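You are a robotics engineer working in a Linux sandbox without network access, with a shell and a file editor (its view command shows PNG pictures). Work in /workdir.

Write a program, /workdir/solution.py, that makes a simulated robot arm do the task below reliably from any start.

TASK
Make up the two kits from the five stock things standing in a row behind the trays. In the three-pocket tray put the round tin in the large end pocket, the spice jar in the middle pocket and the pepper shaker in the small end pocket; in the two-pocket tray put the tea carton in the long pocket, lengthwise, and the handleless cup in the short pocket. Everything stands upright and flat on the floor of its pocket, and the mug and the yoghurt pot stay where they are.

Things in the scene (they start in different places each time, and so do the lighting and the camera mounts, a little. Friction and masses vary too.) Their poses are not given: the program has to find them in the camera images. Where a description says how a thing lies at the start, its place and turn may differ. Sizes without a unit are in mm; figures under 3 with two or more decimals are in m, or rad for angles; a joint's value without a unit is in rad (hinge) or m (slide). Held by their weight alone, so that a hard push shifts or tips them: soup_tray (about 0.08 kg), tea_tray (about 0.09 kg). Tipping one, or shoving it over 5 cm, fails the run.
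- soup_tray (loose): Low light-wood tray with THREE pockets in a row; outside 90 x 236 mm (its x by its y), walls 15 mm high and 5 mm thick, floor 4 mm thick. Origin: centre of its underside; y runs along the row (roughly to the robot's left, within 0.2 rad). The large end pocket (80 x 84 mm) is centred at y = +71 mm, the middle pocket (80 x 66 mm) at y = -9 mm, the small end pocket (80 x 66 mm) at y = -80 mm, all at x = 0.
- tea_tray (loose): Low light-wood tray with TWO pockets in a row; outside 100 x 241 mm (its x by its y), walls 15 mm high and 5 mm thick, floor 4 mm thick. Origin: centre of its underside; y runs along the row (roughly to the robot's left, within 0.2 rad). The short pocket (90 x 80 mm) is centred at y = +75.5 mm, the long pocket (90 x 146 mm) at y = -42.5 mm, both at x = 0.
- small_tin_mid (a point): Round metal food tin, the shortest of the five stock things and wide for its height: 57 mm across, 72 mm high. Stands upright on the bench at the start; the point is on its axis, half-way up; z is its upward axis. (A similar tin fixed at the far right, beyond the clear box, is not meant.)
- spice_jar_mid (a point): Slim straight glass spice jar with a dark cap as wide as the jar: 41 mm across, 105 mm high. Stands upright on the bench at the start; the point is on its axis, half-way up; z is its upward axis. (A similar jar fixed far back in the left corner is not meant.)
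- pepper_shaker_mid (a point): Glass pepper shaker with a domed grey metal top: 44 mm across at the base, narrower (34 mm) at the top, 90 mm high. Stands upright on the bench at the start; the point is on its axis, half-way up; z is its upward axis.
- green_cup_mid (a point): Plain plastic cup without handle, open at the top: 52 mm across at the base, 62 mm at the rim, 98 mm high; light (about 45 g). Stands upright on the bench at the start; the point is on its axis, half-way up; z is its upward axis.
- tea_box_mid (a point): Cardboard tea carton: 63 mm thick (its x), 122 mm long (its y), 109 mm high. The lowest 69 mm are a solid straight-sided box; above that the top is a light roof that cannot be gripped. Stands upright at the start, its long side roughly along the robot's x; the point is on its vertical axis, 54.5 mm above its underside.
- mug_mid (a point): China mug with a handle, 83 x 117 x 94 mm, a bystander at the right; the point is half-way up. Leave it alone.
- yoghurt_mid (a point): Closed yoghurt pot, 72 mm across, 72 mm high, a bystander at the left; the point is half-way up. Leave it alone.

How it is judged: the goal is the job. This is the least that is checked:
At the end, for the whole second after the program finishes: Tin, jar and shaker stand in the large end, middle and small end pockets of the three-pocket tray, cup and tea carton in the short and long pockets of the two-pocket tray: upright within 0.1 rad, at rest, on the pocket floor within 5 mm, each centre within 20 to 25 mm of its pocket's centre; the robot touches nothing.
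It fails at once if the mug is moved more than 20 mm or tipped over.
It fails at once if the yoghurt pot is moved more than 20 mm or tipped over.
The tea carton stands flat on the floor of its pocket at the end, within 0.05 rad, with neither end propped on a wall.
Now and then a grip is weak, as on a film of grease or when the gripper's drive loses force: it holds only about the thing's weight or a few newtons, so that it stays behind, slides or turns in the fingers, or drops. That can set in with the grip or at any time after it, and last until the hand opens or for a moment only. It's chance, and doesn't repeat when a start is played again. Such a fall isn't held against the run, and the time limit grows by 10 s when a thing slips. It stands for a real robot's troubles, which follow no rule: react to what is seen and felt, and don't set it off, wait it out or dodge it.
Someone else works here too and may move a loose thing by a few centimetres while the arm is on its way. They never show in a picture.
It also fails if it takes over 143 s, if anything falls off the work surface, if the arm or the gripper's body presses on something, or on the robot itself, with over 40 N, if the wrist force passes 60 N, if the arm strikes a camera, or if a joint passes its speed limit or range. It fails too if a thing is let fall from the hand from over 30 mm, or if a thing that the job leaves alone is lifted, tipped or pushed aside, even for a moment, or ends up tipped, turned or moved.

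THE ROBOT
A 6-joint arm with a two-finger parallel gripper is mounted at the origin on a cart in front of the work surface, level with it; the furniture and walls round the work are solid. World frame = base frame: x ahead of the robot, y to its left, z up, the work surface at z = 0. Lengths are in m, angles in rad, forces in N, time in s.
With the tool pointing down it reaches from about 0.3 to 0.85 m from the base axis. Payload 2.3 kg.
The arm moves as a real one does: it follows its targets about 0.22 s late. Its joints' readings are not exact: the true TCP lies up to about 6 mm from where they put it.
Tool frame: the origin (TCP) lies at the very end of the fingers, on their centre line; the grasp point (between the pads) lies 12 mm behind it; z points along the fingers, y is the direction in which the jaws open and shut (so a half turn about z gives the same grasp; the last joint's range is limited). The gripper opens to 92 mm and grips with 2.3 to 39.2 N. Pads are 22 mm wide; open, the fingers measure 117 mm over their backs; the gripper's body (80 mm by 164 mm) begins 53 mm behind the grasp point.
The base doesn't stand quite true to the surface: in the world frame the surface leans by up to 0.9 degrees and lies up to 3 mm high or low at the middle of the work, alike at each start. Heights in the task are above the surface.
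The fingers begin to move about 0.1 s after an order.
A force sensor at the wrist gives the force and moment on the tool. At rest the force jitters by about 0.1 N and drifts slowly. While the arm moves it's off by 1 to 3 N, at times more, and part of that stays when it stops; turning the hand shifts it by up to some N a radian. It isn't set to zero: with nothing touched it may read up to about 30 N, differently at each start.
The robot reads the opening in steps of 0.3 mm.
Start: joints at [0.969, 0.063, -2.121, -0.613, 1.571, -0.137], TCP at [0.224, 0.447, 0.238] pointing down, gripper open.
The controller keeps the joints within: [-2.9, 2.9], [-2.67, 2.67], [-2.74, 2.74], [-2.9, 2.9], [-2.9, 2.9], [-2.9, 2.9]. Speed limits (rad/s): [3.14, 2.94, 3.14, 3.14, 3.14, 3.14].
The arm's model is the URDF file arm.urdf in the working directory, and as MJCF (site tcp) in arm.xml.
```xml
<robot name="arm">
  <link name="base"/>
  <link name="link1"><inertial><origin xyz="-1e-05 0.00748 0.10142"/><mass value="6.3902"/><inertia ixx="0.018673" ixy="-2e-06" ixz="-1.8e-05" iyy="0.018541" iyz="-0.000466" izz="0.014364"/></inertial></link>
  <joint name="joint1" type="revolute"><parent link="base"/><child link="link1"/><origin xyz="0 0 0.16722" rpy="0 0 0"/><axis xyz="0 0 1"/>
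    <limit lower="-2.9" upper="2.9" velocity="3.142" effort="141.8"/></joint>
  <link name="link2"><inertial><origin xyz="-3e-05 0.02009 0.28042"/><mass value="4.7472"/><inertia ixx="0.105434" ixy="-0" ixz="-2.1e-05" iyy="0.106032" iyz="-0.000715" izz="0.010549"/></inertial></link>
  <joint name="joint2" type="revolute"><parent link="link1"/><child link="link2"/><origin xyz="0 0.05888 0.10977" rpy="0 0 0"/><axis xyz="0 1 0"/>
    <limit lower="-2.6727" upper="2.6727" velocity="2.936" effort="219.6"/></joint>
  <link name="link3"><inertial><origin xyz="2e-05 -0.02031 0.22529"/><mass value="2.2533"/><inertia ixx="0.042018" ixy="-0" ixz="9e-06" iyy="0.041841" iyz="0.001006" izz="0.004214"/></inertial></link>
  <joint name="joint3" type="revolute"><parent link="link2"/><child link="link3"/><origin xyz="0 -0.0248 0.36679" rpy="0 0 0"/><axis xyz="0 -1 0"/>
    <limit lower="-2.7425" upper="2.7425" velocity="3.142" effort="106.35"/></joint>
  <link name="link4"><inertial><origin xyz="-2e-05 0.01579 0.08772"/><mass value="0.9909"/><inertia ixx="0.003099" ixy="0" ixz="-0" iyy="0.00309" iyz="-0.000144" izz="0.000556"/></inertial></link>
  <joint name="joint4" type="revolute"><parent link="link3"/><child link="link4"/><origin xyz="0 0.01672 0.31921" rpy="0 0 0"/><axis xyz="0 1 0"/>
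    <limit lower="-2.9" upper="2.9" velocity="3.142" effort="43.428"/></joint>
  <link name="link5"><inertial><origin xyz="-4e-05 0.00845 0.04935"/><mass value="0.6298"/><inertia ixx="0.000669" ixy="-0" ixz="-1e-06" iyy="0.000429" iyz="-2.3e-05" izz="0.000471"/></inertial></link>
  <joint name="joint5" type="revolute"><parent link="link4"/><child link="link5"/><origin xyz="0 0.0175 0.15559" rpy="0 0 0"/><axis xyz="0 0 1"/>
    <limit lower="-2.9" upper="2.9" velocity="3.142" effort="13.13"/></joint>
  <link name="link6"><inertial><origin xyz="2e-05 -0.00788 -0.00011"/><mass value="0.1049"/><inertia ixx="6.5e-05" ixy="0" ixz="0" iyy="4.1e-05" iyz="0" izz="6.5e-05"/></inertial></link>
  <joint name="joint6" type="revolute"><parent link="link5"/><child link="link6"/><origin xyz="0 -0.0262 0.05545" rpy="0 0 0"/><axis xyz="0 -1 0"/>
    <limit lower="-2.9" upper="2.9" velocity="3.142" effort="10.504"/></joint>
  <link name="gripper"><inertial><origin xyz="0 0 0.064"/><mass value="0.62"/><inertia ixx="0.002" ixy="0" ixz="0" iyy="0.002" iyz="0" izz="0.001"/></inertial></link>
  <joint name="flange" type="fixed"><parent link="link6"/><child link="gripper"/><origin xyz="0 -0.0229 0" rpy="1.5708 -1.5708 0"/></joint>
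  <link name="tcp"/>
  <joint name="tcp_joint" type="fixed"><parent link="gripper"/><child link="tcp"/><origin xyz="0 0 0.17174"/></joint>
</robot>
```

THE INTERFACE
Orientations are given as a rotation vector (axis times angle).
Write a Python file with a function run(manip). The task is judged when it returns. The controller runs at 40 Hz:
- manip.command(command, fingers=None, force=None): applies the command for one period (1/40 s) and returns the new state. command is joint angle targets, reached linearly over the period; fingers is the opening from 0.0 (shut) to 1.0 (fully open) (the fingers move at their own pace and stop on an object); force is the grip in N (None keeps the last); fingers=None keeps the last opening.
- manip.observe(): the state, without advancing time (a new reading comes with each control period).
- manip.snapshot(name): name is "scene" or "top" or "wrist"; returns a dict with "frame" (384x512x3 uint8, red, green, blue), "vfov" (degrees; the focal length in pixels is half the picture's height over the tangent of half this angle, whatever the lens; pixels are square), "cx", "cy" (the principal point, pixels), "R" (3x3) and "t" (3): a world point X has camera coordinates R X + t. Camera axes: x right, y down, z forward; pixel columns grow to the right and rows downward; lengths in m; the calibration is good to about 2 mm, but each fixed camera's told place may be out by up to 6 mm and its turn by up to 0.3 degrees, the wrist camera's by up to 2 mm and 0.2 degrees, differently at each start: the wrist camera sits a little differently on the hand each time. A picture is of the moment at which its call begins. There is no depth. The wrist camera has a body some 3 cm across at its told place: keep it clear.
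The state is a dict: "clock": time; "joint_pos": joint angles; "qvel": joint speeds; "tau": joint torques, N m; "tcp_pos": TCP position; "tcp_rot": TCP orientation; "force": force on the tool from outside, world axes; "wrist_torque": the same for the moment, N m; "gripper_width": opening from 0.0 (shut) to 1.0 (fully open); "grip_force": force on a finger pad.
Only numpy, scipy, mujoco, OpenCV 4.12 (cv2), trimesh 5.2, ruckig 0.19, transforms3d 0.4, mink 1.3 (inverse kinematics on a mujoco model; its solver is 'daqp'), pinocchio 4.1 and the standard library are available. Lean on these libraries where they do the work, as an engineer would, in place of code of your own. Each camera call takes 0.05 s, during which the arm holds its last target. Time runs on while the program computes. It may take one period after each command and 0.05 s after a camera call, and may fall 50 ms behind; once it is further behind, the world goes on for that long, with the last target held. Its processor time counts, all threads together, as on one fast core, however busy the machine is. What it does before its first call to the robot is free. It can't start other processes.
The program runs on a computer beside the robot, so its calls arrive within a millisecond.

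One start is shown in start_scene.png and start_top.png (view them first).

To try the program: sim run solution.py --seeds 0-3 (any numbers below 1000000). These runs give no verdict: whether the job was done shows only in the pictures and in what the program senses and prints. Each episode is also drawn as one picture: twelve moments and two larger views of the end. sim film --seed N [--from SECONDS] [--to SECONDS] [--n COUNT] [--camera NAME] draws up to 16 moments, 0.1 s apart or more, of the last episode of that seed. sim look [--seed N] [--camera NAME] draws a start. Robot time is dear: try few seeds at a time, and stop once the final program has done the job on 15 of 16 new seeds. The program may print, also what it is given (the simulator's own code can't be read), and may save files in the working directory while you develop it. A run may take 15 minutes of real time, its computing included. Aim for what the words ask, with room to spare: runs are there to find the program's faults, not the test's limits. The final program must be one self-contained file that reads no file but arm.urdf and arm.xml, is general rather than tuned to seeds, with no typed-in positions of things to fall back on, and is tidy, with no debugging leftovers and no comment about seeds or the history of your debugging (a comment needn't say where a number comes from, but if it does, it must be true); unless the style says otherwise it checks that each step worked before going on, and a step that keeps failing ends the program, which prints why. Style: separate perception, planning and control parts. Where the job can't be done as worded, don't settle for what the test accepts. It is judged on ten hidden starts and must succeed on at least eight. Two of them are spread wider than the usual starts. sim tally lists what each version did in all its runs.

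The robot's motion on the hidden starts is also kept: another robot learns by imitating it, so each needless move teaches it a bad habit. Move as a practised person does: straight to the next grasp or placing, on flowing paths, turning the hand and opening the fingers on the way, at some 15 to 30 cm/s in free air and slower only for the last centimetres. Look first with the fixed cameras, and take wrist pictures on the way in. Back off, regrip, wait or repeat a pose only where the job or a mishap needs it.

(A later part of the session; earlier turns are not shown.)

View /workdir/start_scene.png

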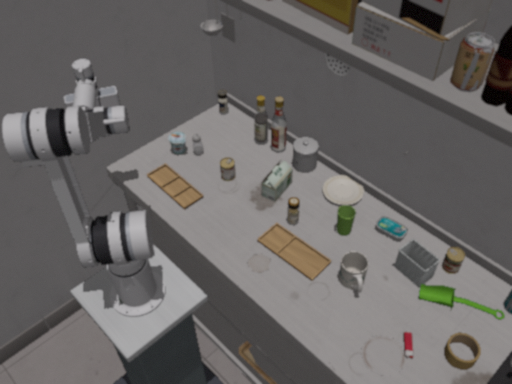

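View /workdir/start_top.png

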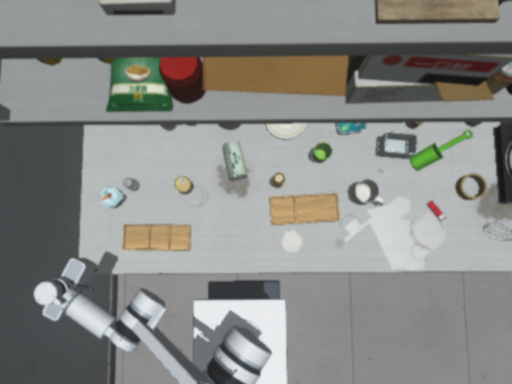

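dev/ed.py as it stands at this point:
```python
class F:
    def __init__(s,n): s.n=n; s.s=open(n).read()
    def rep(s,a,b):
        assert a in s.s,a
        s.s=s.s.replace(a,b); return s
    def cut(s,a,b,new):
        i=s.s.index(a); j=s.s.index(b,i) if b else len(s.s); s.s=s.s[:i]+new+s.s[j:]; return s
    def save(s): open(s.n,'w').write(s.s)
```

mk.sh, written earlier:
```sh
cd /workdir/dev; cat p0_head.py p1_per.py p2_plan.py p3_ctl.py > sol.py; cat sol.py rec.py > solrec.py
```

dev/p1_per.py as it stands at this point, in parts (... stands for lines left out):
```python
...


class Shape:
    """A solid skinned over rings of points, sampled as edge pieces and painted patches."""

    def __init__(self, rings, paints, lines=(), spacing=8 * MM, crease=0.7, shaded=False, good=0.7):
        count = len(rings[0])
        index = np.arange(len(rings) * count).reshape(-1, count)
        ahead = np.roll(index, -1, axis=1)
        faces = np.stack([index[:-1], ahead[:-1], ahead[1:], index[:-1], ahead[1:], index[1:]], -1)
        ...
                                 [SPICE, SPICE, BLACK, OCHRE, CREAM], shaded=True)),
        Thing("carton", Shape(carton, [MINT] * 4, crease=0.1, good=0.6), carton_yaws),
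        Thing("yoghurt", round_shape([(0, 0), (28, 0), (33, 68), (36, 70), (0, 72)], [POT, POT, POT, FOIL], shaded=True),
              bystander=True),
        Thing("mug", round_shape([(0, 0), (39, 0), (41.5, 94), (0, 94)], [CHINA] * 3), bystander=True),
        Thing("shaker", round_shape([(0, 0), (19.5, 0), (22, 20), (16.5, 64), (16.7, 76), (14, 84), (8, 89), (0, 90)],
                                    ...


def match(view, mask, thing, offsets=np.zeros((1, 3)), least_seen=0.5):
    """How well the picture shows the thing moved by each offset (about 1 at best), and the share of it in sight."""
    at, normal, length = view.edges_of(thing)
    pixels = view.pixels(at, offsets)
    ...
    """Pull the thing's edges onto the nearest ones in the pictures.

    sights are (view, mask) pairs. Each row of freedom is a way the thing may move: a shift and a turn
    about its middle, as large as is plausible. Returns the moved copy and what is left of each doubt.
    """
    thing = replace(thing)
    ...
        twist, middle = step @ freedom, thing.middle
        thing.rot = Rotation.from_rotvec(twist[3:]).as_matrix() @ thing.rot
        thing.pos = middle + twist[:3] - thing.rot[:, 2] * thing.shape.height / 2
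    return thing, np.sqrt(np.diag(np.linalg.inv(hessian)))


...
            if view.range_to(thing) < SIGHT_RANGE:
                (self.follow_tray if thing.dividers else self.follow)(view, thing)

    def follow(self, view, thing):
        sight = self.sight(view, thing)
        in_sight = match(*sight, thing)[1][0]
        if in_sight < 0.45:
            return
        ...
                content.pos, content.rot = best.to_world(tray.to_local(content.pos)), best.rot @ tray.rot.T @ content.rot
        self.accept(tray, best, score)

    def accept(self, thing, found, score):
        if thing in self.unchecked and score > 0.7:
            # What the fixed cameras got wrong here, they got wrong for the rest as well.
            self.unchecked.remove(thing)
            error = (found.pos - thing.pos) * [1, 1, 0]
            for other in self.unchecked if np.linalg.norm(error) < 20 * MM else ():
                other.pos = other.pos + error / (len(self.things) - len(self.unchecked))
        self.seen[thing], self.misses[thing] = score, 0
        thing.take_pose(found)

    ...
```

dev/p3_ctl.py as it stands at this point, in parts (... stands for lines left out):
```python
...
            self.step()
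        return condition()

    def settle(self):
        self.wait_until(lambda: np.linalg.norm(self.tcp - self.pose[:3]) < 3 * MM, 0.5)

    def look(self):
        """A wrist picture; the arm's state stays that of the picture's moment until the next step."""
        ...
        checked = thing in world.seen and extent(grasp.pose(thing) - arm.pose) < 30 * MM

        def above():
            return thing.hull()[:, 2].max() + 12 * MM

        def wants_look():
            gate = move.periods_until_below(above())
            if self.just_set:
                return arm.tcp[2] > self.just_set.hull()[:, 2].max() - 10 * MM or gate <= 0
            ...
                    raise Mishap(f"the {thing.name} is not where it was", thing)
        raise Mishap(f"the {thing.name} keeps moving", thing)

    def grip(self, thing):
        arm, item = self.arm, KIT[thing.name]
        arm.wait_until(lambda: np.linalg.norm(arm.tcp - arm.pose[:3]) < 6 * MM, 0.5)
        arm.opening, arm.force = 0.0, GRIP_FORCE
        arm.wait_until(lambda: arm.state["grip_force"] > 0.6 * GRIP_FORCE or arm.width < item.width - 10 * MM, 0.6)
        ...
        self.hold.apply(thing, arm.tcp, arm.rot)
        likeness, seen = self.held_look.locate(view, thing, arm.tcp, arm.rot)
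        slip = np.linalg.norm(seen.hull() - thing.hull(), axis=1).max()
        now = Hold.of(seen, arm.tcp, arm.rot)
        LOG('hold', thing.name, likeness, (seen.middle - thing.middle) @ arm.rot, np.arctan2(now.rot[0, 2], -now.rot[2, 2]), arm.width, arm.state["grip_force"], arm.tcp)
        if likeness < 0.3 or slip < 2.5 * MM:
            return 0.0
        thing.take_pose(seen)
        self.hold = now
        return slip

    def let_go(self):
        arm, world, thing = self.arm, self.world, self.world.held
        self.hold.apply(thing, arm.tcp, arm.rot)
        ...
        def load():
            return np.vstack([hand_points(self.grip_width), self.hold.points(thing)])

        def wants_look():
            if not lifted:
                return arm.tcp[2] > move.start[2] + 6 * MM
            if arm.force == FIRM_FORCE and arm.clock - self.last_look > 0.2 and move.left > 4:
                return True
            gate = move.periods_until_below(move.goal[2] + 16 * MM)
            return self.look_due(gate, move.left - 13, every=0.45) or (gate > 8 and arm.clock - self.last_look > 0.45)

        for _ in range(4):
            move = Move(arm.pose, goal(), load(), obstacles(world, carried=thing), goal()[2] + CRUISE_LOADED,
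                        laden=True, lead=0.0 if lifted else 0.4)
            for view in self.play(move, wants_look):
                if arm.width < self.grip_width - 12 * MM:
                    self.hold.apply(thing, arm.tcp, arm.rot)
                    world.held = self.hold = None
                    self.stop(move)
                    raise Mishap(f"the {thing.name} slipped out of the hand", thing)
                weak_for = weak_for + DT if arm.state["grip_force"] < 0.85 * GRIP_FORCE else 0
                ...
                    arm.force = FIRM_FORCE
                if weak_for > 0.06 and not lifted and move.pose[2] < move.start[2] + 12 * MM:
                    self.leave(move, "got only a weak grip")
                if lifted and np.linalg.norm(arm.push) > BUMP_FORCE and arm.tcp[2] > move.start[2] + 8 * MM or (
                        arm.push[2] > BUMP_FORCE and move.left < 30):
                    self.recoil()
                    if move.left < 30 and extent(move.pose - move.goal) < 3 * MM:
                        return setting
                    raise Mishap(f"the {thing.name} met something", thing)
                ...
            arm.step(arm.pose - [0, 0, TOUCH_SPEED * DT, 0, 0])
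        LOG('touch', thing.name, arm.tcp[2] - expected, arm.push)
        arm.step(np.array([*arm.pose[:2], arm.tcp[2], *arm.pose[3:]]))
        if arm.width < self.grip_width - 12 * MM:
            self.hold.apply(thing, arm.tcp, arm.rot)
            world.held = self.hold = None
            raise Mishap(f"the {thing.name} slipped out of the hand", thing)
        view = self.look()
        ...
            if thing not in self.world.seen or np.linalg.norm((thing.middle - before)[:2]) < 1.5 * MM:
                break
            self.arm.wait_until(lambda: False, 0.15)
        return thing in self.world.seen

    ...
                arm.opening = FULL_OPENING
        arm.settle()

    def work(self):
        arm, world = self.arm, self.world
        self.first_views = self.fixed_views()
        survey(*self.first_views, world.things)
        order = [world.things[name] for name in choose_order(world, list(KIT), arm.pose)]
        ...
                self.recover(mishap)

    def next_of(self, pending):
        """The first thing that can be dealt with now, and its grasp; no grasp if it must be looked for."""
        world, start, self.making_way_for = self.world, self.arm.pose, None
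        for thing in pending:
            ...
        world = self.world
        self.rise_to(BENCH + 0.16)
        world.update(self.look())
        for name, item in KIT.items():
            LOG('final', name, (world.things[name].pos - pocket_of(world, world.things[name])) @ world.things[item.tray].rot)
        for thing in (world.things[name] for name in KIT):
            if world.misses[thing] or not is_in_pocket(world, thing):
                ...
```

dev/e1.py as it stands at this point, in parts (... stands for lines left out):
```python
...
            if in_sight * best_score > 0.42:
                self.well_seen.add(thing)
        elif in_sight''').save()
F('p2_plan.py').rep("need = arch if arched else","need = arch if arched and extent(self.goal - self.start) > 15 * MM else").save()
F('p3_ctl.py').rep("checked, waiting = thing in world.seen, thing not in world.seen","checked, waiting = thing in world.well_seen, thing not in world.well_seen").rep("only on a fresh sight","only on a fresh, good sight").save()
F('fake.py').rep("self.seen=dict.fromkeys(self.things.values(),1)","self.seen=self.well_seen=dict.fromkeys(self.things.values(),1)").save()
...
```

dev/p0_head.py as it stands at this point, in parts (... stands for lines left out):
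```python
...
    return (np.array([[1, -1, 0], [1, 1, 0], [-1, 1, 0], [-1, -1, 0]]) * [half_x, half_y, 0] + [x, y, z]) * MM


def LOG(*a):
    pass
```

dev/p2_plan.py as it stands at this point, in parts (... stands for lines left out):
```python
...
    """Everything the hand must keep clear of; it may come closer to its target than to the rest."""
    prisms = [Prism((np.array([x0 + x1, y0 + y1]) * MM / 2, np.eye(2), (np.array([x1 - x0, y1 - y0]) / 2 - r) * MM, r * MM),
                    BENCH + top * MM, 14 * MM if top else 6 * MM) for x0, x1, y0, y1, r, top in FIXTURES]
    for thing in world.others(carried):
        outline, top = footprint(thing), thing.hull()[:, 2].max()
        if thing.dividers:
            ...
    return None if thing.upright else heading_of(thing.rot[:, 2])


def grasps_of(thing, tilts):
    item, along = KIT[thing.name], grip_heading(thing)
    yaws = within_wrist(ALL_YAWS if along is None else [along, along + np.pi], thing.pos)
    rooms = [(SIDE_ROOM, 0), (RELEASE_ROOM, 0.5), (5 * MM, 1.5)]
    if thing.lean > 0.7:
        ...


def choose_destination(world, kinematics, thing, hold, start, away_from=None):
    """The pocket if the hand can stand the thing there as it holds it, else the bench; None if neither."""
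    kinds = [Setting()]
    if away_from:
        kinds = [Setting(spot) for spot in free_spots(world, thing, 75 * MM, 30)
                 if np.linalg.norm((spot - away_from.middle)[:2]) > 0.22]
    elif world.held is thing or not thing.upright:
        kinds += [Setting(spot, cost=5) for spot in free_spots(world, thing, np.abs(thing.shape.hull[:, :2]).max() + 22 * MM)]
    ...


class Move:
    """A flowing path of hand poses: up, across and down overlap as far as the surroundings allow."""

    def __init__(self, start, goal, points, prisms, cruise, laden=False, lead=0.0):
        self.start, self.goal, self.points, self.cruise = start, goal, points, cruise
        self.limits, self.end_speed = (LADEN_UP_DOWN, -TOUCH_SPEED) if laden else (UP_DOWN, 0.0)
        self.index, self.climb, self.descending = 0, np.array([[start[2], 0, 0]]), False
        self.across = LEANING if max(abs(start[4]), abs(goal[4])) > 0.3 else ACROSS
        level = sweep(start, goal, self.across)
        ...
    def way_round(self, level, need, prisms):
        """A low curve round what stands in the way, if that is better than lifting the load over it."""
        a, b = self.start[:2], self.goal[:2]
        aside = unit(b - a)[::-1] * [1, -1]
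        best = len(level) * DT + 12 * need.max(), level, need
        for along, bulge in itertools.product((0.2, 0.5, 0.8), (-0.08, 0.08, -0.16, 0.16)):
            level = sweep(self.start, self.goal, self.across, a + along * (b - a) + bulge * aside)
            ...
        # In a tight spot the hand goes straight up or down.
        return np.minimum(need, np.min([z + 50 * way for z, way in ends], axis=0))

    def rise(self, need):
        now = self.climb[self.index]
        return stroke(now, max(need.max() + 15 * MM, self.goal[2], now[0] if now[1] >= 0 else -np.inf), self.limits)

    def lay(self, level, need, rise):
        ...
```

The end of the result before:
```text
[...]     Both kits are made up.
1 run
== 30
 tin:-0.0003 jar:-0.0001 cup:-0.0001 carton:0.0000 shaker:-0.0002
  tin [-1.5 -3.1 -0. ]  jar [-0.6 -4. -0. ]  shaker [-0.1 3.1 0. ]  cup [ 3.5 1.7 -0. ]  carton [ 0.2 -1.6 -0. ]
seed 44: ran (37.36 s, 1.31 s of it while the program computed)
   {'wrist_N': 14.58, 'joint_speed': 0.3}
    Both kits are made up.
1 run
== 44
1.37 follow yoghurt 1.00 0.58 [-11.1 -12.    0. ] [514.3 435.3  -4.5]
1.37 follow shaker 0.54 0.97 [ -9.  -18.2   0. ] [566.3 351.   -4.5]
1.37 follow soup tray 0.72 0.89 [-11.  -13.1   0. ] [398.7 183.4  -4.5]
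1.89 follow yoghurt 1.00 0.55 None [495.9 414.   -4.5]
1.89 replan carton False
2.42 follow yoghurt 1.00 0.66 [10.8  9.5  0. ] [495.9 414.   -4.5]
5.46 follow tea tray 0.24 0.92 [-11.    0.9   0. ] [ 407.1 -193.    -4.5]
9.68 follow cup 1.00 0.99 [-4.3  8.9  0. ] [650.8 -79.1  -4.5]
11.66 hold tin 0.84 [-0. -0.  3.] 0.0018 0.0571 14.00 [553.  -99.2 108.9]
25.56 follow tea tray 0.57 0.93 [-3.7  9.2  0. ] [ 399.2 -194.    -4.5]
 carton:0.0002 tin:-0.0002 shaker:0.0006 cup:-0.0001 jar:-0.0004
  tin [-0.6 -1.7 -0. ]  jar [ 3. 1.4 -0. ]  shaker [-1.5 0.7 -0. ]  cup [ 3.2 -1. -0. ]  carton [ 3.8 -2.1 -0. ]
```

```bash
cd /workdir/dev && export OPENBLAS_NUM_THREADS=1; cat > e1.py <<'E'
from ed import F
import re
F('p1_per.py').rep('''        if thing in self.unchecked and score > 0.7:
''','''        if thing in self.unchecked and score > 0.55:
''').rep('''            for other in self.unchecked if np.linalg.norm(error) < 20 * MM else ():
                other.pos = other.pos + error / (len(self.things) - len(self.unchecked))
''','''            if np.linalg.norm(error) < 22 * MM:
                for other in self.unchecked:
                    other.pos = other.pos + error / (len(self.things) - len(self.unchecked))
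''').rep("Returns the moved copy and what is left of each doubt.","Returns the moved copy.").rep("    return thing, np.sqrt(np.diag(np.linalg.inv(hessian)))","    return thing").save()
s=open('p1_per.py').read()
s,n=re.subn(r'(fit\(.*\))\[0\]',r'\1',s); print(n); open('p1_per.py','w').write(s)
F('p3_ctl.py').cut("        for name, item in KIT.items():\n            LOG('final'","\n\ndef run(",'''        stock = [world.things[name] for name in KIT]
        LOG('final', *[(world.things[n].pos - pocket_of(world, world.things[n])) for n in KIT])
        for thing in stock:
            if world.misses[thing] or not is_in_pocket(world, thing):
                raise Mishap(f"the {thing.name} does not stand in its pocket", thing)
        off = max(np.linalg.norm((thing.pos - pocket_of(world, thing))[:2]) for thing in stock)
        print(f"Both kits are made up, with everything seen within {off / MM:.0f} mm of its pocket's centre.")
''').save()
E
python e1.py; grep -n "fit(" p1_per.py; cat > fin.py <<'E'
import re
s=''.join(open(f'/workdir/dev/{p}').read() for p in ('p0_head.py','p1_per.py','p2_plan.py','p3_ctl.py'))
s=s.replace('def LOG(*a):\n    pass\n\n\n','')
s=re.sub(r'^ *LOG\(.*\n','',s,flags=re.M)
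assert 'LOG' not in s
open('/workdir/solution.py','w').write(s)
E
python fin.py; cd ..; wc solution.py; awk 'length>120{print FILENAME": "FNR": "length}' solution.py | wc -l;  awk 'length>120' solution.py; python -m pyflakes solution.py; python -m pycodestyle --max-line-length=120 solution.py | head
```

```text
6
276:def fit(sights, thing, freedom, reach=(3, 2, 2)):
389:            above = fit(sights[:1], guess, on_bench(thing))
391:            aside = fit(sights[1:], search(sights[1:], above, near, [above.rot])[1], on_bench(thing))
396:        thing.take_pose(fit(sights, guess, on_bench(thing), reach=(2, 1.5)))
465:            trial = fit([sight], replace(trial, pos=trial.pos + offsets[k]), on_bench(thing))
502:        best = fit([sight], best, on_bench(tray), reach=(4, 3, 2))
564:            trial = fit(sights, trial, on_bench(trial), reach=(4, 3, 2, 2))
 1698 10210 85272 solution.py
20
        """Those of the first patches that are seen from a point: places, normals, paints and how squarely they face it."""
    carton = [oblong(0, 0, 0), oblong(30, 59.5, 0), oblong(30, 59.5, 69), oblong(3, 54, 107, x=-10), oblong(0, 0, 107, x=-10)]
        Thing("yoghurt", round_shape([(0, 0), (28, 0), (33, 68), (36, 70), (0, 72)], [POT, POT, POT, FOIL], shaded=True),
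            xx, yy, xy = cv2.split(cv2.remap(view.tint_tensor if thing.dividers else view.tensor, probe, None, cv2.INTER_LINEAR))
                content.pos, content.rot = best.to_world(tray.to_local(content.pos)), best.rot @ tray.rot.T @ content.rot
        attitudes = [(0, h) for h in (headings[:1] if thing.is_round else headings)] + [(np.pi / 2, h) for h in headings]
        candidates = [trial for score, trial in sorted(candidates, key=lambda candidate: -candidate[0])[:5] if score > -0.1]
        for angle in sorted([*span(0.2, 0.04), *(side * a for side in (-1, 1) for a in np.arange(0.26, 0.9, 0.06))], key=abs):
    plane = np.arctan2(wrist[:, 1], wrist[:, 0]) - np.arcsin(ARM_OFFSET / np.maximum(np.hypot(*wrist.T[:2]), ARM_OFFSET))
    return np.concatenate([points @ rot.transpose(0, 2, 1) + poses[:, None, :3], FOREARM @ axes + wrist[:, None]], axis=1)
    prisms = [Prism((np.array([x0 + x1, y0 + y1]) * MM / 2, np.eye(2), (np.array([x1 - x0, y1 - y0]) / 2 - r) * MM, r * MM),
    return [prism for prism in prisms if prism.top + prism.room > low[2] and gap(prism.outline, middle) < radius + prism.room]
        self.task.set_target(mink.SE3.from_rotation_and_translation(mink.SO3.from_matrix(hand_rotation(pose)), pose[:3]))
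        kinds += [Setting(spot, cost=5) for spot in free_spots(world, thing, np.abs(thing.shape.hull[:, :2]).max() + 22 * MM)]
            setting = choose_destination(world, kinematics, thing, Hold.of(thing, poses[k, :3], hand_rotation(poses[k])), poses[k])
        wait = next(n for n in itertools.count(round(lead / DT)) if (padded(rise, n + len(need))[n:, 0] >= need - 1e-6).all())
            if np.hypot(level[:, 0], level[:, 1]).min() >= min(0.37, np.hypot(*a), np.hypot(*b)) - MM and level[:, 0].min() > 0.31:
        k = bisect.bisect(range(len(rise) - 1), 0, key=lambda k: (padded(heights(k), len(need))[:, 0] >= need - 0.5 * MM).all())
                if (last := self.just_set) and last is not thing and (world.misses[last] or not is_in_pocket(world, last)):
                    if thing.hull()[:, 2].min() < resting_at + 3 * MM and move.periods_until_below(move.goal[2] + 16 * MM) > 0:
python3.13: No module named pycodestyle
```

```bash
cd /workdir/dev && export OPENBLAS_NUM_THREADS=1; cat > e1.py <<'E'
from ed import F
F('p1_per.py').rep('''"""Those of the first patches that are seen from a point: places, normals, paints and how squarely they face it."""''','''"""Of the first patches, those seen from a point: places, normals, paints and how squarely they face it."""''').rep(
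'''oblong(30, 59.5, 69), oblong(3, 54, 107, x=-10), oblong''','''oblong(30, 59.5, 69),
              oblong(3, 54, 107, x=-10), oblong''').rep('''[POT, POT, POT, FOIL], shaded=True),
              bystander=True),''','''
                                     [POT, POT, POT, FOIL], shaded=True), bystander=True),''').rep("(0, 72)], \n","(0, 72)],\n").rep(
'''            xx, yy, xy = cv2.split(cv2.remap(view.tint_tensor if thing.dividers else view.tensor, probe, None, cv2.INTER_LINEAR))
''','''            tensor = view.tint_tensor if thing.dividers else view.tensor
            xx, yy, xy = cv2.split(cv2.remap(tensor, probe, None, cv2.INTER_LINEAR))
''').rep('''                content.pos, content.rot = best.to_world(tray.to_local(content.pos)), best.rot @ tray.rot.T @ content.rot
''','''                content.pos = best.to_world(tray.to_local(content.pos))
                content.rot = best.rot @ tray.rot.T @ content.rot
''').rep('''        attitudes = [(0, h) for h in (headings[:1] if thing.is_round else headings)] + [(np.pi / 2, h) for h in headings]
''','''        attitudes = [(0, heading) for heading in (headings[:1] if thing.is_round else headings)]
        attitudes += [(np.pi / 2, heading) for heading in headings]
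''').rep('''        candidates = [trial for score, trial in sorted(candidates, key=lambda candidate: -candidate[0])[:5] if score > -0.1]
''','''        candidates.sort(key=lambda candidate: -candidate[0])
        candidates = [trial for score, trial in candidates[:5] if score > -0.1]
''').rep('''        for angle in sorted([*span(0.2, 0.04), *(side * a for side in (-1, 1) for a in np.arange(0.26, 0.9, 0.06))], key=abs):
''','''        wide = np.arange(0.26, 0.9, 0.06)
        for angle in sorted([*span(0.2, 0.04), *-wide, *wide], key=abs):
''').rep('''    """A solid skinned over rings of points, sampled as edge pieces and painted patches."""
''','''    """A solid skinned over rings of points, sampled as edge pieces and painted patches.

    shaded: its pattern of light and dark is worth matching. good: the score of a sure match.
    """
''').rep('''    """How well the picture shows the thing moved by each offset (about 1 at best), and the share of it in sight."""''','''    """For the thing moved by each offset: how well the picture shows it (about 1 at best) and the share in sight."""''').rep('''    def follow(self, view, thing):
''','''    def follow(self, view, thing):
        """Match a thing near where it was; the further it seems to have gone, the better the match must be."""
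''').rep('''    def accept(self, thing, found, score):
''','''    def accept(self, thing, found, score):
        """Take over a pose found in a wrist picture."""
''').save()
F('p2_plan.py').rep('''    plane = np.arctan2(wrist[:, 1], wrist[:, 0]) - np.arcsin(ARM_OFFSET / np.maximum(np.hypot(*wrist.T[:2]), ARM_OFFSET))
''','''    plane = heading_of(wrist.T) - np.arcsin(ARM_OFFSET / np.maximum(np.hypot(*wrist.T[:2]), ARM_OFFSET))
''').rep('''    return np.concatenate([points @ rot.transpose(0, 2, 1) + poses[:, None, :3], FOREARM @ axes + wrist[:, None]], axis=1)
''','''    return np.hstack([points @ rot.transpose(0, 2, 1) + poses[:, None, :3], FOREARM @ axes + wrist[:, None]])
''').cut('''    prisms = [Prism((np.array([x0 + x1''','''    for thing in world.others(carried)''','''    prisms = []
    for x0, x1, y0, y1, radius, top in np.array(FIXTURES) * MM:
        outline = np.array([x0 + x1, y0 + y1]) / 2, np.eye(2), np.array([x1 - x0, y1 - y0]) / 2 - radius, radius
        prisms.append(Prism(outline, BENCH + top, 14 * MM if top else 6 * MM))
''').rep('''    return [prism for prism in prisms if prism.top + prism.room > low[2] and gap''','''    return [prism for prism in prisms
            if prism.top + prism.room > low[2] and gap''').rep('''        self.task.set_target(mink.SE3.from_rotation_and_translation(mink.SO3.from_matrix(hand_rotation(pose)), pose[:3]))
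''','''        rotation = mink.SO3.from_matrix(hand_rotation(pose))
        self.task.set_target(mink.SE3.from_rotation_and_translation(rotation, pose[:3]))
''').rep('''        kinds += [Setting(spot, cost=5) for spot in free_spots(world, thing, np.abs(thing.shape.hull[:, :2]).max() + 22 * MM)]
''','''        room = np.abs(thing.shape.hull[:, :2]).max() + 22 * MM
        kinds += [Setting(spot, cost=5) for spot in free_spots(world, thing, room)]
''').rep('''    """The pocket if the hand can stand the thing there as it holds it, else the bench; None if neither."""
''','''    """The pocket if the hand can stand the thing there as it holds it, else the bench; None if neither.

    A thing that is to make way for another goes to the bench, away from that one.
    """
''').rep('''            setting = choose_destination(world, kinematics, thing, Hold.of(thing, poses[k, :3], hand_rotation(poses[k])), poses[k])
''','''            hold = Hold.of(thing, poses[k, :3], hand_rotation(poses[k]))
            setting = choose_destination(world, kinematics, thing, hold, poses[k])
''').rep('''        wait = next(n for n in itertools.count(round(lead / DT)) if (padded''','''        wait = next(n for n in itertools.count(round(lead / DT))
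                    if (padded''').rep('''            if np.hypot(level[:, 0], level[:, 1]).min() >= min(0.37, np.hypot(*a), np.hypot(*b)) - MM and level[:, 0].min() > 0.31:
''','''            if np.hypot(level[:, 0], level[:, 1]).min() >= innermost and level[:, 0].min() > 0.31:
''').rep('''        aside = unit(b - a)[::-1] * [1, -1]
''','''        aside, innermost = unit(b - a)[::-1] * [1, -1], min(0.37, np.hypot(*a), np.hypot(*b)) - MM
''').rep('''        k = bisect.bisect(range(len(rise) - 1), 0, key=lambda k: (padded(heights(k), len(need))[:, 0] >= need - 0.5 * MM).all())
        climb = heights(k)
''','''        def high_enough(k):
            return (padded(heights(k), len(need))[:, 0] >= need - 0.5 * MM).all()

        climb = heights(bisect.bisect(range(len(rise) - 1), False, key=high_enough))
''').rep('''    """A flowing path of hand poses: up, across and down overlap as far as the surroundings allow."""
''','''    """A flowing path of hand poses: up, across and down overlap as far as the surroundings allow.

    points are those of the hand and its load. The path goes straight up for the first lead seconds,
    and a laden one ends still sinking slowly, ready to feel for the floor.
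    """
''').rep('''def grasps_of(thing, tilts):
''','''def grasps_of(thing, tilts):
    """All the ways to grip a thing with the hand leaning by the given angles."""
''').rep('''    def rise(self, need):
''','''    def rise(self, need):
        """The stroke from the present height to just above the highest one needed."""
''').save()
F('p3_ctl.py').rep('''                if (last := self.just_set) and last is not thing and (world.misses[last] or not is_in_pocket(world, last)):
                    self.stop(move)
                    raise Mishap(f"the {last.name} does not stand in its pocket", last)
                self.just_set = None
''','''                last, self.just_set = self.just_set, None
                if last and last is not thing and (world.misses[last] or not is_in_pocket(world, last)):
                    self.stop(move)
                    raise Mishap(f"the {last.name} does not stand in its pocket", last)
''').rep('''                    if thing.hull()[:, 2].min() < resting_at + 3 * MM and move.periods_until_below(move.goal[2] + 16 * MM) > 0:
''','''                    if thing.hull()[:, 2].min() < resting_at + 3 * MM and until_low() > 0:
''').rep('''            gate = move.periods_until_below(move.goal[2] + 16 * MM)
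            return self.look_due(gate, move.left - 13, every=0.45) or (gate > 8 and arm.clock - self.last_look > 0.45)
''','''            gate = until_low()
            return self.look_due(gate, move.left - 13, every=0.45) or (gate > 8 and arm.clock - self.last_look > 0.45)
''').rep('''        def wants_look():
            if not lifted:''','''        def until_low():
            return move.periods_until_below(move.goal[2] + 16 * MM)

        def wants_look():
            if not lifted:''').rep('''                if arm.width < self.grip_width - 12 * MM:
                    self.hold.apply(thing, arm.tcp, arm.rot)
                    world.held = self.hold = None
                    self.stop(move)
''','''                if self.has_lost(thing):
                    self.stop(move)
''').rep('''        if arm.width < self.grip_width - 12 * MM:
            self.hold.apply(thing, arm.tcp, arm.rot)
            world.held = self.hold = None
            raise''','''        if self.has_lost(thing):
            raise''').rep('''    def let_go(self):''','''    def has_lost(self, thing):
        """Whether the fingers have shut on nothing; if so, the thing is noted as last being here."""
        if lost := self.arm.width < self.grip_width - 12 * MM:
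            self.hold.apply(thing, self.arm.tcp, self.arm.rot)
            self.world.held = self.hold = None
        return lost

    def let_go(self):''').rep('''                if lifted and np.linalg.norm(arm.push) > BUMP_FORCE and arm.tcp[2] > move.start[2] + 8 * MM or (
                        arm.push[2] > BUMP_FORCE and move.left < 30):
                    self.recoil()
                    if move.left < 30 and extent''','''                aloft, landing = lifted and arm.tcp[2] > move.start[2] + 8 * MM, move.left < 30
                if (aloft and np.linalg.norm(arm.push) > BUMP_FORCE) or (landing and arm.push[2] > BUMP_FORCE):
                    self.recoil()
                    if landing and extent''').rep('''        now = Hold.of(seen, arm.tcp, arm.rot)
''','').rep("np.arctan2(now.rot[0, 2], -now.rot[2, 2])","Hold.of(seen, arm.tcp, arm.rot).lean").rep("        self.hold = now\n","        self.hold = Hold.of(thing, arm.tcp, arm.rot)\n").rep('''    def grip(self, thing):
''','''    def grip(self, thing):
        """Close the fingers, check the width, and note how the thing sits between them."""
''').rep('''    def settle(self):
''','''    def settle(self):
        """Let the arm catch up with its target."""
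''').rep('''    def work(self):
''','''    def work(self):
        """Deal with whatever is not yet in its pocket, until nothing is left."""
''').rep('''"""The first thing that can be dealt with now, and its grasp; no grasp if it must be looked for."""''','''"""The first thing that can be dealt with now, or one in its way, and its grasp; None if it must be sought."""''').save()
E
python e1.py; sh mk.sh; python fin.py; cd ..; awk 'length>120' solution.py; python -c "import pyflakes; print(pyflakes.__version__)"; python -m pyflakes solution.py; cd dev; python fake.py 0 2; python wide.py 0 4 1.0; python lie.py 2 8; sed -n '/^# Control/,$p' ../solution.py
```

```text
4.1.0
Both kits are made up, with everything seen within 0 mm of its pocket's centre.
0 T 30.4 qv 1.14 q3 -2.67 q6 0.78 slow [(0.1, 0.635), (8.23, 0.125), (14.28, 0.059)]
    tin(y0.2 t0.00 h52 o83 c0.7) cup(y-0.0 t0.00 h68 o85 c0.2) carton(y-0.3 t0.00 h65 o89 c1.1) shaker(y-1.3 t0.00 h54 o64 c0.8) jar(y0.2 t0.00 h66 o67 c0.3)
Both kits are made up, with everything seen within 0 mm of its pocket's centre.
1 T 31.4 qv 1.44 q3 -2.68 q6 2.42 slow [(0.1, 0.686), (2.45, 0.145), (26.47, 0.175)]
    jar(y0.8 t0.00 h66 o67 c0.5) tin(y-0.0 t0.00 h52 o83 c0.6) cup(y-0.8 t0.00 h68 o85 c0.5) carton(y0.5 t0.00 h65 o89 c0.7) shaker(y1.7 t0.00 h54 o64 c0.9)
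0 r 0.425 T 30.6 qv 1.63 err 0.0000 cl 5 shaker 11.6 slow 0.16 Both kits are made up, with everything seen within 0 mm of its pocket's centre.
1 r 0.346 T 32.8 qv 1.16 err 0.0000 cl 5 shaker 14.4 slow 0.09 shaker(t0.20 o64 c2.5) Both kits are made up, with everything seen within 0 mm of its pocket's centre.
2 r 0.383 T 32.4 qv 1.16 err 0.0000 cl 5 shaker 31.9 slow 0.12 Both kits are made up, with everything seen within 0 mm of its pocket's centre.
3 r 0.453 T 31.9 qv 1.14 err 0.0000 cl 5 shaker 12.7 slow 0.06 Both kits are made up, with everything seen within 0 mm of its pocket's centre.
20 cup [ 0.45 -0.03] head 0.7  lying tilt -0.15 -> -0.15 cost 21.1 yaw 0.6 -> 0.4 qv 1.80 T 4.3 err 0.0012 slow 0.43
19 tin [ 0.49 -0.07] head 1.2  pocket tilt 0.90 -> -0.67 cost 6.9 yaw 1.1 -> -1.0 qv 1.50 T 8.8 err 0.0027 slow 0.34
22 jar [ 0.57 -0.27] head -0.2  pocket tilt 0.75 -> -0.82 cost 9.0 yaw -0.7 -> -1.5 qv 1.36 T 10.2 err 0.0028 slow 0.27
0 tin [0.52 0.18] head -0.9  pocket tilt -0.60 -> 0.97 cost 5.3 yaw 2.6 -> 2.5 qv 1.16 T 9.4 err 0.0012 slow 0.05
14 shaker [ 0.54 -0.05] head 0.7  pocket tilt 0.90 -> -0.67 cost 3.6 yaw 0.6 -> 1.7 qv 1.22 T 9.5 err 0.0012 slow 0.07
2 shaker [ 0.36 -0.01] head 0.8  pocket tilt 0.90 -> -0.67 cost 3.3 yaw 0.8 -> 1.7 qv 1.01 T 9.3 err 0.0012 slow 0.12
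15 shaker [ 0.55 -0.07] head 0.9  lying tilt -0.75 -> -0.75 cost 29.7 yaw 0.7 -> 0.6 qv 1.58 T 5.8 err 0.0012 slow 0.24
4 jar [0.63 0.01] head 0.3  spot tilt 0.30 -> -1.27 cost 11.5 yaw 0.3 -> 1.5 qv 2.29 T 8.8 err 0.0029 slow 0.43
Counter({'pocket': 5, 'lying': 2, 'spot': 1})
# Control
# =============================================================================================

GRIP_FORCE, FIRM_FORCE = 14.0, 36.0
JOINT_SPEED = 2.3
MOST_ATTEMPTS = 8
BUMP_FORCE, TOUCH_FORCE = 9.0, 2.0


class Mishap(Exception):
    """A step did not work, but may if it is tried again."""

    def __init__(self, reason, thing, undisturbed=False):
        super().__init__(reason)
        self.thing, self.undisturbed = thing, undisturbed


class Arm:
    """The robot, driven by hand poses."""

    def __init__(self, manip, kinematics):
        self.manip, self.kinematics = manip, kinematics
        self.state = manip.observe()
        self.joints = np.array(self.state["joint_pos"])
        self.pose = np.array([*self.tcp, heading_of(self.rot[:, 0]), 0.0])
        self.opening, self.force = FULL_OPENING, GRIP_FORCE
        self.forces = [np.array(self.state["force"])]

    @property
    def tcp(self):
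        return np.array(self.state["tcp_pos"])

    @property
    def rot(self):
        return Rotation.from_rotvec(self.state["tcp_rot"]).as_matrix()

    @property
    def width(self):
        return self.state["gripper_width"] * FULL_OPENING

    @property
    def clock(self):
        return self.state["clock"]

    @property
    def push(self):
        """The force that has come on the hand just now; the sensor's offset and drift drop out."""
        return self.forces[-1] - np.median(self.forces[-12:], axis=0)

    def step(self, pose=None, periods=1):
        """Command a pose that lies some periods of travel ahead, taking longer if a joint would run too fast."""
        before = self.joints
        if pose is not None:
            self.pose, self.joints = pose, self.kinematics.solve(pose, before)[0]
        parts = int(np.abs(self.joints - before).max() / (JOINT_SPEED * DT * periods)) + 1
        for joints in np.linspace(before, self.joints, parts + 1)[1:]:
            self.state = self.manip.command(joints, fingers=min(self.opening / FULL_OPENING, 1.0), force=self.force)
            self.forces = self.forces[-20:] + [np.array(self.state["force"])]

    def wait_until(self, condition, seconds):
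        for _ in range(round(seconds / DT)):
            if condition():
                return True
            self.step()
        return condition()

    def settle(self):
        """Let the arm catch up with its target."""
        self.wait_until(lambda: np.linalg.norm(self.tcp - self.pose[:3]) < 3 * MM, 0.5)

    def look(self):
        """A wrist picture; the arm's state stays that of the picture's moment until the next step."""
        self.state = self.manip.observe()
        return wrist_view(self.manip.snapshot("wrist"), self.tcp, self.rot, self.width)


class Job:
    """The sequence of the work, with a check after each step and a remedy for each mishap."""

    def __init__(self, manip, kinematics, things):
        self.kinematics, self.arm, self.world = kinematics, Arm(manip, kinematics), World(things)
        self.hold = self.held_look = self.grip_width = None
        self.doubt = 0.0              # how far the held thing's underside may be from where it is thought to be
        self.first_views, self.last_look = None, -np.inf
        self.just_set = None          # the thing last let go, until a picture has shown it standing
        self.making_way_for = None    # the thing for whose sake another is being set aside

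    def look(self):
        view = self.arm.look()
        self.last_look = self.arm.clock
        return view

    def fixed_views(self):
        return [View(self.arm.manip.snapshot(name)) for name in ("top", "scene")]

    def look_due(self, *deadlines, every=0.5):
        """Look at each deadline, given in periods from now, and at intervals shortly before the first."""
        since = self.arm.clock - self.last_look
        if any(-3 <= periods <= 0 for periods in deadlines):
            return since > 0.15
        return since >= every and 8 < deadlines[0] < 55

    def play(self, move, wants_look=lambda: False):
        """Drive along a move. Yields a wrist view in periods in which one is wanted, else None."""
        periods = 1
        while move.left:
            move.advance()
            if wants_look():
                # The target stands still during a picture: leading by a period evens that out.
                self.arm.step(move.pose_at(move.index + 1), periods=2)
                view, periods = self.look(), 2
                move.advance(2)
                yield view
                if not move.left:
                    self.arm.step(move.pose, periods)
            else:
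                self.arm.step(move.pose, periods)
                periods = 1
                yield None

    def stop(self, move):
        for pose in move.stopping():
            self.arm.step(pose, periods=1.25)

    def rise_to(self, z):
        arm = self.arm
        for height in stroke((arm.pose[2], 0, 0), max(arm.pose[2], z), UP_DOWN)[:, 0]:
            arm.step(np.array([*arm.pose[:2], height, *arm.pose[3:]]))
        arm.settle()

    def recoil(self):
        """Take back the travel that the arm has not caught up with, so that it stops pressing."""
        arm = self.arm
        back = np.array([*(arm.tcp + 3 * MM * unit(arm.push)), *arm.pose[3:]])
        for pose in np.linspace(arm.pose, back, 4)[1:]:
            arm.step(pose)

    def approach(self, thing, grasp):
        """Bring the open fingers round a thing, correcting the path by what the wrist camera sees."""
        arm, world = self.arm, self.world
        planned_at = thing.middle
        checked = thing in world.seen and extent(grasp.pose(thing) - arm.pose) < 30 * MM

        def above():
            return thing.hull()[:, 2].max() + 12 * MM

        def wants_look():
            gate = move.periods_until_below(above())
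            if self.just_set:
                return arm.tcp[2] > self.just_set.hull()[:, 2].max() - 10 * MM or gate <= 0
            return self.look_due(move.left - 6) if checked else self.look_due(0 if waiting else gate)

        for _ in range(4):
            waiting = False
            move = Move(arm.pose, grasp.pose(thing), hand_points(arm.opening, grasp.opening),
                        obstacles(world, target=thing), BENCH + CRUISE_EMPTY)
            for view in self.play(move, wants_look):
                if arm.tcp[2] > BENCH + 0.115 or move.periods_until_below(above()) < 10:
                    arm.opening = grasp.opening
                if np.linalg.norm(arm.push) > BUMP_FORCE and move.index > 12:
                    self.recoil()
                    raise Mishap("the hand met something", thing)
                if view is None:
                    continue
                world.update(view)
                last, self.just_set = self.just_set, None
                if last and last is not thing and (world.misses[last] or not is_in_pocket(world, last)):
                    self.stop(move)
                    raise Mishap(f"the {last.name} does not stand in its pocket", last)
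                prisms = obstacles(world, target=thing)
                blocked = is_blocked(grasp.pose(thing), grasp.opening, prisms)
                if checked and not blocked and extent(grasp.pose(thing) - move.goal) < 5 * MM:
                    continue
                if blocked or (not checked and np.linalg.norm(thing.middle - planned_at) > 15 * MM):
                    grasp, planned_at = choose_grasp(world, self.kinematics, thing, move.goal), thing.middle
                    if grasp is None:
                        self.stop(move)
                        raise Mishap(f"there is no room to grip the {thing.name}", thing, undisturbed=True)
                goal = grasp.pose(thing)
                # The hand goes down only on a fresh, good sight of the thing.
                if not checked and (waiting or move.periods_until_below(above()) < 4):
                    checked, waiting = thing in world.well_seen, thing not in world.well_seen
                    goal[2] = above() if waiting else goal[2]
                if not move.retarget(goal, hand_points(arm.opening, grasp.opening), prisms):
                    self.stop(move)
                    break
            else:
                if not waiting:
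                    return
                arm.settle()
                world.update(self.look())
                if not (checked := thing in world.seen):
                    world.refuted.append(replace(thing))
                    raise Mishap(f"the {thing.name} is not where it was", thing)
        raise Mishap(f"the {thing.name} keeps moving", thing)

    def grip(self, thing):
        """Close the fingers, check the width, and note how the thing sits between them."""
        arm, item = self.arm, KIT[thing.name]
        arm.wait_until(lambda: np.linalg.norm(arm.tcp - arm.pose[:3]) < 6 * MM, 0.5)
        arm.opening, arm.force = 0.0, GRIP_FORCE
        arm.wait_until(lambda: arm.state["grip_force"] > 0.6 * GRIP_FORCE or arm.width < item.width - 10 * MM, 0.6)
        if abs(arm.width - item.width) > 8 * MM:
            self.world.refuted.append(replace(thing))
            raise Mishap(f"the fingers did not close on the {thing.name}", thing)
        view = self.look()
        thing.take_pose(thing.squeezed(arm.tcp, arm.rot[:, 1]))
        self.world.held, self.grip_width, self.doubt = thing, arm.width, 9 * MM if thing.lean > 0.7 else 0.0
        self.hold, self.held_look = Hold.of(thing, arm.tcp, arm.rot), HeldLook(view, thing)

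    def check_hold(self, view):
        """Bring the held thing's pose up to date. Returns how far it has slipped since the last check."""
        arm, thing = self.arm, self.world.held
        self.hold.apply(thing, arm.tcp, arm.rot)
        likeness, seen = self.held_look.locate(view, thing, arm.tcp, arm.rot)
        slip = np.linalg.norm(seen.hull() - thing.hull(), axis=1).max()
        if likeness < 0.3 or slip < 2.5 * MM:
            return 0.0
        thing.take_pose(seen)
        self.hold = Hold.of(thing, arm.tcp, arm.rot)
        return slip

    def has_lost(self, thing):
        """Whether the fingers have shut on nothing; if so, the thing is noted as last being here."""
        if lost := self.arm.width < self.grip_width - 12 * MM:
            self.hold.apply(thing, self.arm.tcp, self.arm.rot)
            self.world.held = self.hold = None
        return lost

    def let_go(self):
        arm, world, thing = self.arm, self.world, self.world.held
        self.hold.apply(thing, arm.tcp, arm.rot)
        world.held = self.hold = None
        world.rest(thing)
        arm.opening = KIT[thing.name].width + 2 * RELEASE_ROOM
        if not arm.wait_until(lambda: arm.width > KIT[thing.name].width + 4 * MM, 1.5):
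            raise Failure("the fingers do not open")

    def leave(self, move, reason):
        """Give up a grip on a thing that has not left the ground."""
        thing = self.world.held
        self.arm.opening = KIT[thing.name].width + 2 * SIDE_ROOM
        self.world.held = self.hold = None
        self.world.rest(thing)
        self.stop(move)
        raise Mishap(f"the {thing.name} {reason}", thing, undisturbed=True)

    def destination(self, thing, start):
        setting = choose_destination(self.world, self.kinematics, thing, self.hold, start, self.making_way_for)
        if setting is None:
            raise Failure(f"there is nowhere to stand the {thing.name}")
        return setting

    def carry(self, thing):
        """Take the held thing to just above where it is to stand. Returns that setting."""
        arm, world = self.arm, self.world
        setting = self.destination(thing, arm.pose)
        resting_at = thing.hull()[:, 2].min()
        lifted, weak_for = resting_at > BENCH + 20 * MM, 0

        def goal():
            return setting.pose(world, thing, self.hold) + [0, 0, TOUCH_ABOVE + self.doubt, 0, 0]

        def load():
            return np.vstack([hand_points(self.grip_width), self.hold.points(thing)])

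        def until_low():
            return move.periods_until_below(move.goal[2] + 16 * MM)

        def wants_look():
            if not lifted:
                return arm.tcp[2] > move.start[2] + 6 * MM
            if arm.force == FIRM_FORCE and arm.clock - self.last_look > 0.2 and move.left > 4:
                return True
            gate = until_low()
            return self.look_due(gate, move.left - 13, every=0.45) or (gate > 8 and arm.clock - self.last_look > 0.45)

        for _ in range(4):
            move = Move(arm.pose, goal(), load(), obstacles(world, carried=thing), goal()[2] + CRUISE_LOADED,
                        laden=True, lead=0.0 if lifted else 0.4)
            for view in self.play(move, wants_look):
                if self.has_lost(thing):
                    self.stop(move)
                    raise Mishap(f"the {thing.name} slipped out of the hand", thing)
                weak_for = weak_for + DT if arm.state["grip_force"] < 0.85 * GRIP_FORCE else 0
                if weak_for:
                    arm.force = FIRM_FORCE
                if weak_for > 0.06 and not lifted and move.pose[2] < move.start[2] + 12 * MM:
                    self.leave(move, "got only a weak grip")
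                aloft, landing = lifted and arm.tcp[2] > move.start[2] + 8 * MM, move.left < 30
                if (aloft and np.linalg.norm(arm.push) > BUMP_FORCE) or (landing and arm.push[2] > BUMP_FORCE):
                    self.recoil()
                    if landing and extent(move.pose - move.goal) < 3 * MM:
                        return setting
                    raise Mishap(f"the {thing.name} met something", thing)
                if view is None:
                    continue
                lifted = True
                if self.check_hold(view):
                    arm.force = FIRM_FORCE
                    if thing.hull()[:, 2].min() < resting_at + 3 * MM and until_low() > 0:
                        self.leave(move, "stayed behind")
                world.update(view)
                prisms = obstacles(world, carried=thing)
                if is_blocked(goal(), KIT[thing.name].width + 2 * RELEASE_ROOM, prisms) or (
                        abs(goal()[4] - move.goal[4]) > 0.1 and not self.kinematics.reaches(goal())):
                    setting = self.destination(thing, move.goal)
                if not move.retarget(goal(), load(), prisms):
                    self.stop(move)
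                    break
            else:
                return setting
        raise Mishap(f"the place for the {thing.name} keeps moving", thing)

    def set_down(self, thing, setting):
        """Lower the thing until the floor is felt, see that it stands there, and let go."""
        arm, world = self.arm, self.world
        expected = setting.pose(world, thing, self.hold)[2]
        start = expected + TOUCH_ABOVE + self.doubt
        arm.force = GRIP_FORCE
        while arm.pose[2] > expected - 7 * MM - self.doubt:
            if arm.push[2] > (TOUCH_FORCE if arm.tcp[2] < start + 0.5 * MM else 2.5 * TOUCH_FORCE):
                break
            arm.step(arm.pose - [0, 0, TOUCH_SPEED * DT, 0, 0])
        arm.step(np.array([*arm.pose[:2], arm.tcp[2], *arm.pose[3:]]))
        if self.has_lost(thing):
            raise Mishap(f"the {thing.name} slipped out of the hand", thing)
        view = self.look()
        self.check_hold(view)
        world.update(view)
        straight = setting.lying or thing.lean < 0.15
        too_high = thing.hull()[:, 2].min() > setting.place(world, thing)[2] + 6 * MM + self.doubt
        if too_high or not straight or (setting.spot is None and not is_in_pocket(world, thing.righted())):
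            self.doubt += 3 * MM
            raise Mishap(f"the {thing.name} does not rest where it should", thing)
        self.let_go()
        if not setting.lying:
            thing.take_pose(thing.righted())
            world.rest(thing)
        self.just_set = thing if setting.spot is None else None

    def recover(self, mishap):
        """Get clear after a mishap and see how the thing concerned is placed now."""
        arm, world, thing = self.arm, self.world, mishap.thing
        self.just_set = None
        if world.held:
            self.rise_to(arm.pose[2] + 25 * MM)
            view = self.look()
            self.check_hold(view)
            world.update(view)
            return
        arm.opening = max(arm.opening, KIT[thing.name].width + 2 * RELEASE_ROOM)
        arm.settle()
        if mishap.undisturbed or (thing.upright and np.linalg.norm((thing.middle - arm.tcp)[:2]) < 20 * MM):
            world.rest(thing)
            world.update(self.look())
            tipping = thing.is_round and world.propped(thing)
            sure = mishap.undisturbed or (world.seen.get(thing, 0) > thing.shape.good - 0.1 and not tipping)
            if sure and arm.wait_until(lambda: arm.width > arm.opening - 6 * MM, 0.8):
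                return
        self.seek(thing)

    def seek(self, thing):
        """Find a thing anew: close to where it was last, then further off, then with the fixed cameras."""
        world, sure = self.world, thing.shape.good - 0.1
        if self.look_for(thing, 0.18, 0.15, sure):
            return
        if thing in world.unchecked:
            return world.second_guess(self.first_views, thing)
        if self.look_for(thing, 0.27, 0.3, sure):
            return
        world.find(self.fixed_views(), thing, 0.3)
        if not self.look_for(thing, 0.18, 0.15, 0.4):
            raise Failure(f"the {thing.name} is nowhere to be seen")

    def look_for(self, thing, height, radius, least_score):
        """Search round a thing's last place in two wrist pictures, taken from either side of it."""
        arm, views = self.arm, []
        nearer = np.sign((arm.tcp - thing.middle) @ arm.rot[:, 1]) or 1
        for side in (nearer, -nearer):
            self.hover(thing.middle, height, 0.055 * side)
            views.append(self.look())
        return any(self.world.find(trial, thing, least_score, radius) and self.comes_to_rest(thing)
                   for trial in (views, views[1:]))

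    def comes_to_rest(self, thing):
        """Watch a thing that may still be rolling. False if it is lost from sight."""
        for _ in range(30):
            before = thing.middle
            self.world.update(self.look())
            if thing not in self.world.seen or np.linalg.norm((thing.middle - before)[:2]) < 1.5 * MM:
                break
            self.arm.wait_until(lambda: False, 0.15)
        return thing in self.world.seen

    def hover(self, place, height, aside):
        """Bring the wrist camera over a place and a little to one side, with the hand upright and open."""
        arm = self.arm
        yaw = heading_of(place) + np.clip(arm.pose[3] - heading_of(place), -1.6, 1.6)
        x, y = place[:2] + (about_z(yaw) @ [-0.03, -aside, 0])[:2]
        goal = np.array([np.clip(x, 0.37, 0.65), np.clip(y, -0.5, 0.5), BENCH + height, yaw, 0])
        move = Move(arm.pose, goal, hand_points(arm.opening), obstacles(self.world), BENCH + CRUISE_EMPTY)
        for _ in self.play(move):
            if arm.tcp[2] > BENCH + 0.115:
                arm.opening = FULL_OPENING
        arm.settle()

    def work(self):
        """Deal with whatever is not yet in its pocket, until nothing is left."""
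        arm, world = self.arm, self.world
        self.first_views = self.fixed_views()
        survey(*self.first_views, world.things)
        order = [world.things[name] for name in choose_order(world, list(KIT), arm.pose)]
        attempts = dict.fromkeys(order, 0)
        while True:
            pending = [thing for thing in order if world.misses[thing] > 1 or not is_in_pocket(world, thing)]
            try:
                if not pending and not world.held:
                    return self.finish()
                thing, grasp = (world.held, None) if world.held else self.next_of(pending)
                attempts[thing] += 1
                if attempts[thing] > MOST_ATTEMPTS:
                    raise Failure(f"the {thing.name} could not be put in its pocket")
                if not world.held:
                    if grasp is None:
                        raise Mishap(f"the {thing.name} is no longer seen in its pocket", thing)
                    self.approach(thing, grasp)
                    self.grip(thing)
                self.set_down(thing, self.carry(thing))
                order.sort(key=lambda other: other is not self.making_way_for)
            except Mishap as mishap:
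                print(f"{arm.clock:.1f} s: {mishap}.")
                self.recover(mishap)

    def next_of(self, pending):
        """The first thing that can be dealt with now, or one in its way, and its grasp; None if it must be sought."""
        world, start, self.making_way_for = self.world, self.arm.pose, None
        for thing in pending:
            if is_in_pocket(world, thing):
                return thing, None
            if grasp := choose_grasp(world, self.kinematics, thing, start):
                return thing, grasp
        for thing in pending:
            blocker = choose_blocker(world, self.kinematics, thing, start)
            if grasp := blocker and choose_grasp(world, self.kinematics, blocker, start):
                self.making_way_for = thing
                return blocker, grasp
        raise Failure(f"there is no safe way to take the {pending[0].name} to its pocket")

    def finish(self):
        """Lift the hand clear and make sure of the result."""
        world = self.world
        self.rise_to(BENCH + 0.16)
        world.update(self.look())
        stock = [world.things[name] for name in KIT]
        for thing in stock:
            if world.misses[thing] or not is_in_pocket(world, thing):
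                raise Mishap(f"the {thing.name} does not stand in its pocket", thing)
        off = max(np.linalg.norm((thing.pos - pocket_of(world, thing))[:2]) for thing in stock)
        print(f"Both kits are made up, with everything seen within {off / MM:.0f} mm of its pocket's centre.")


def run(manip):
    kinematics, things = Kinematics(), make_things()
    try:
        Job(manip, kinematics, things).work()
    except Failure as failure:
        print(f"Stopped: {failure}.")
```

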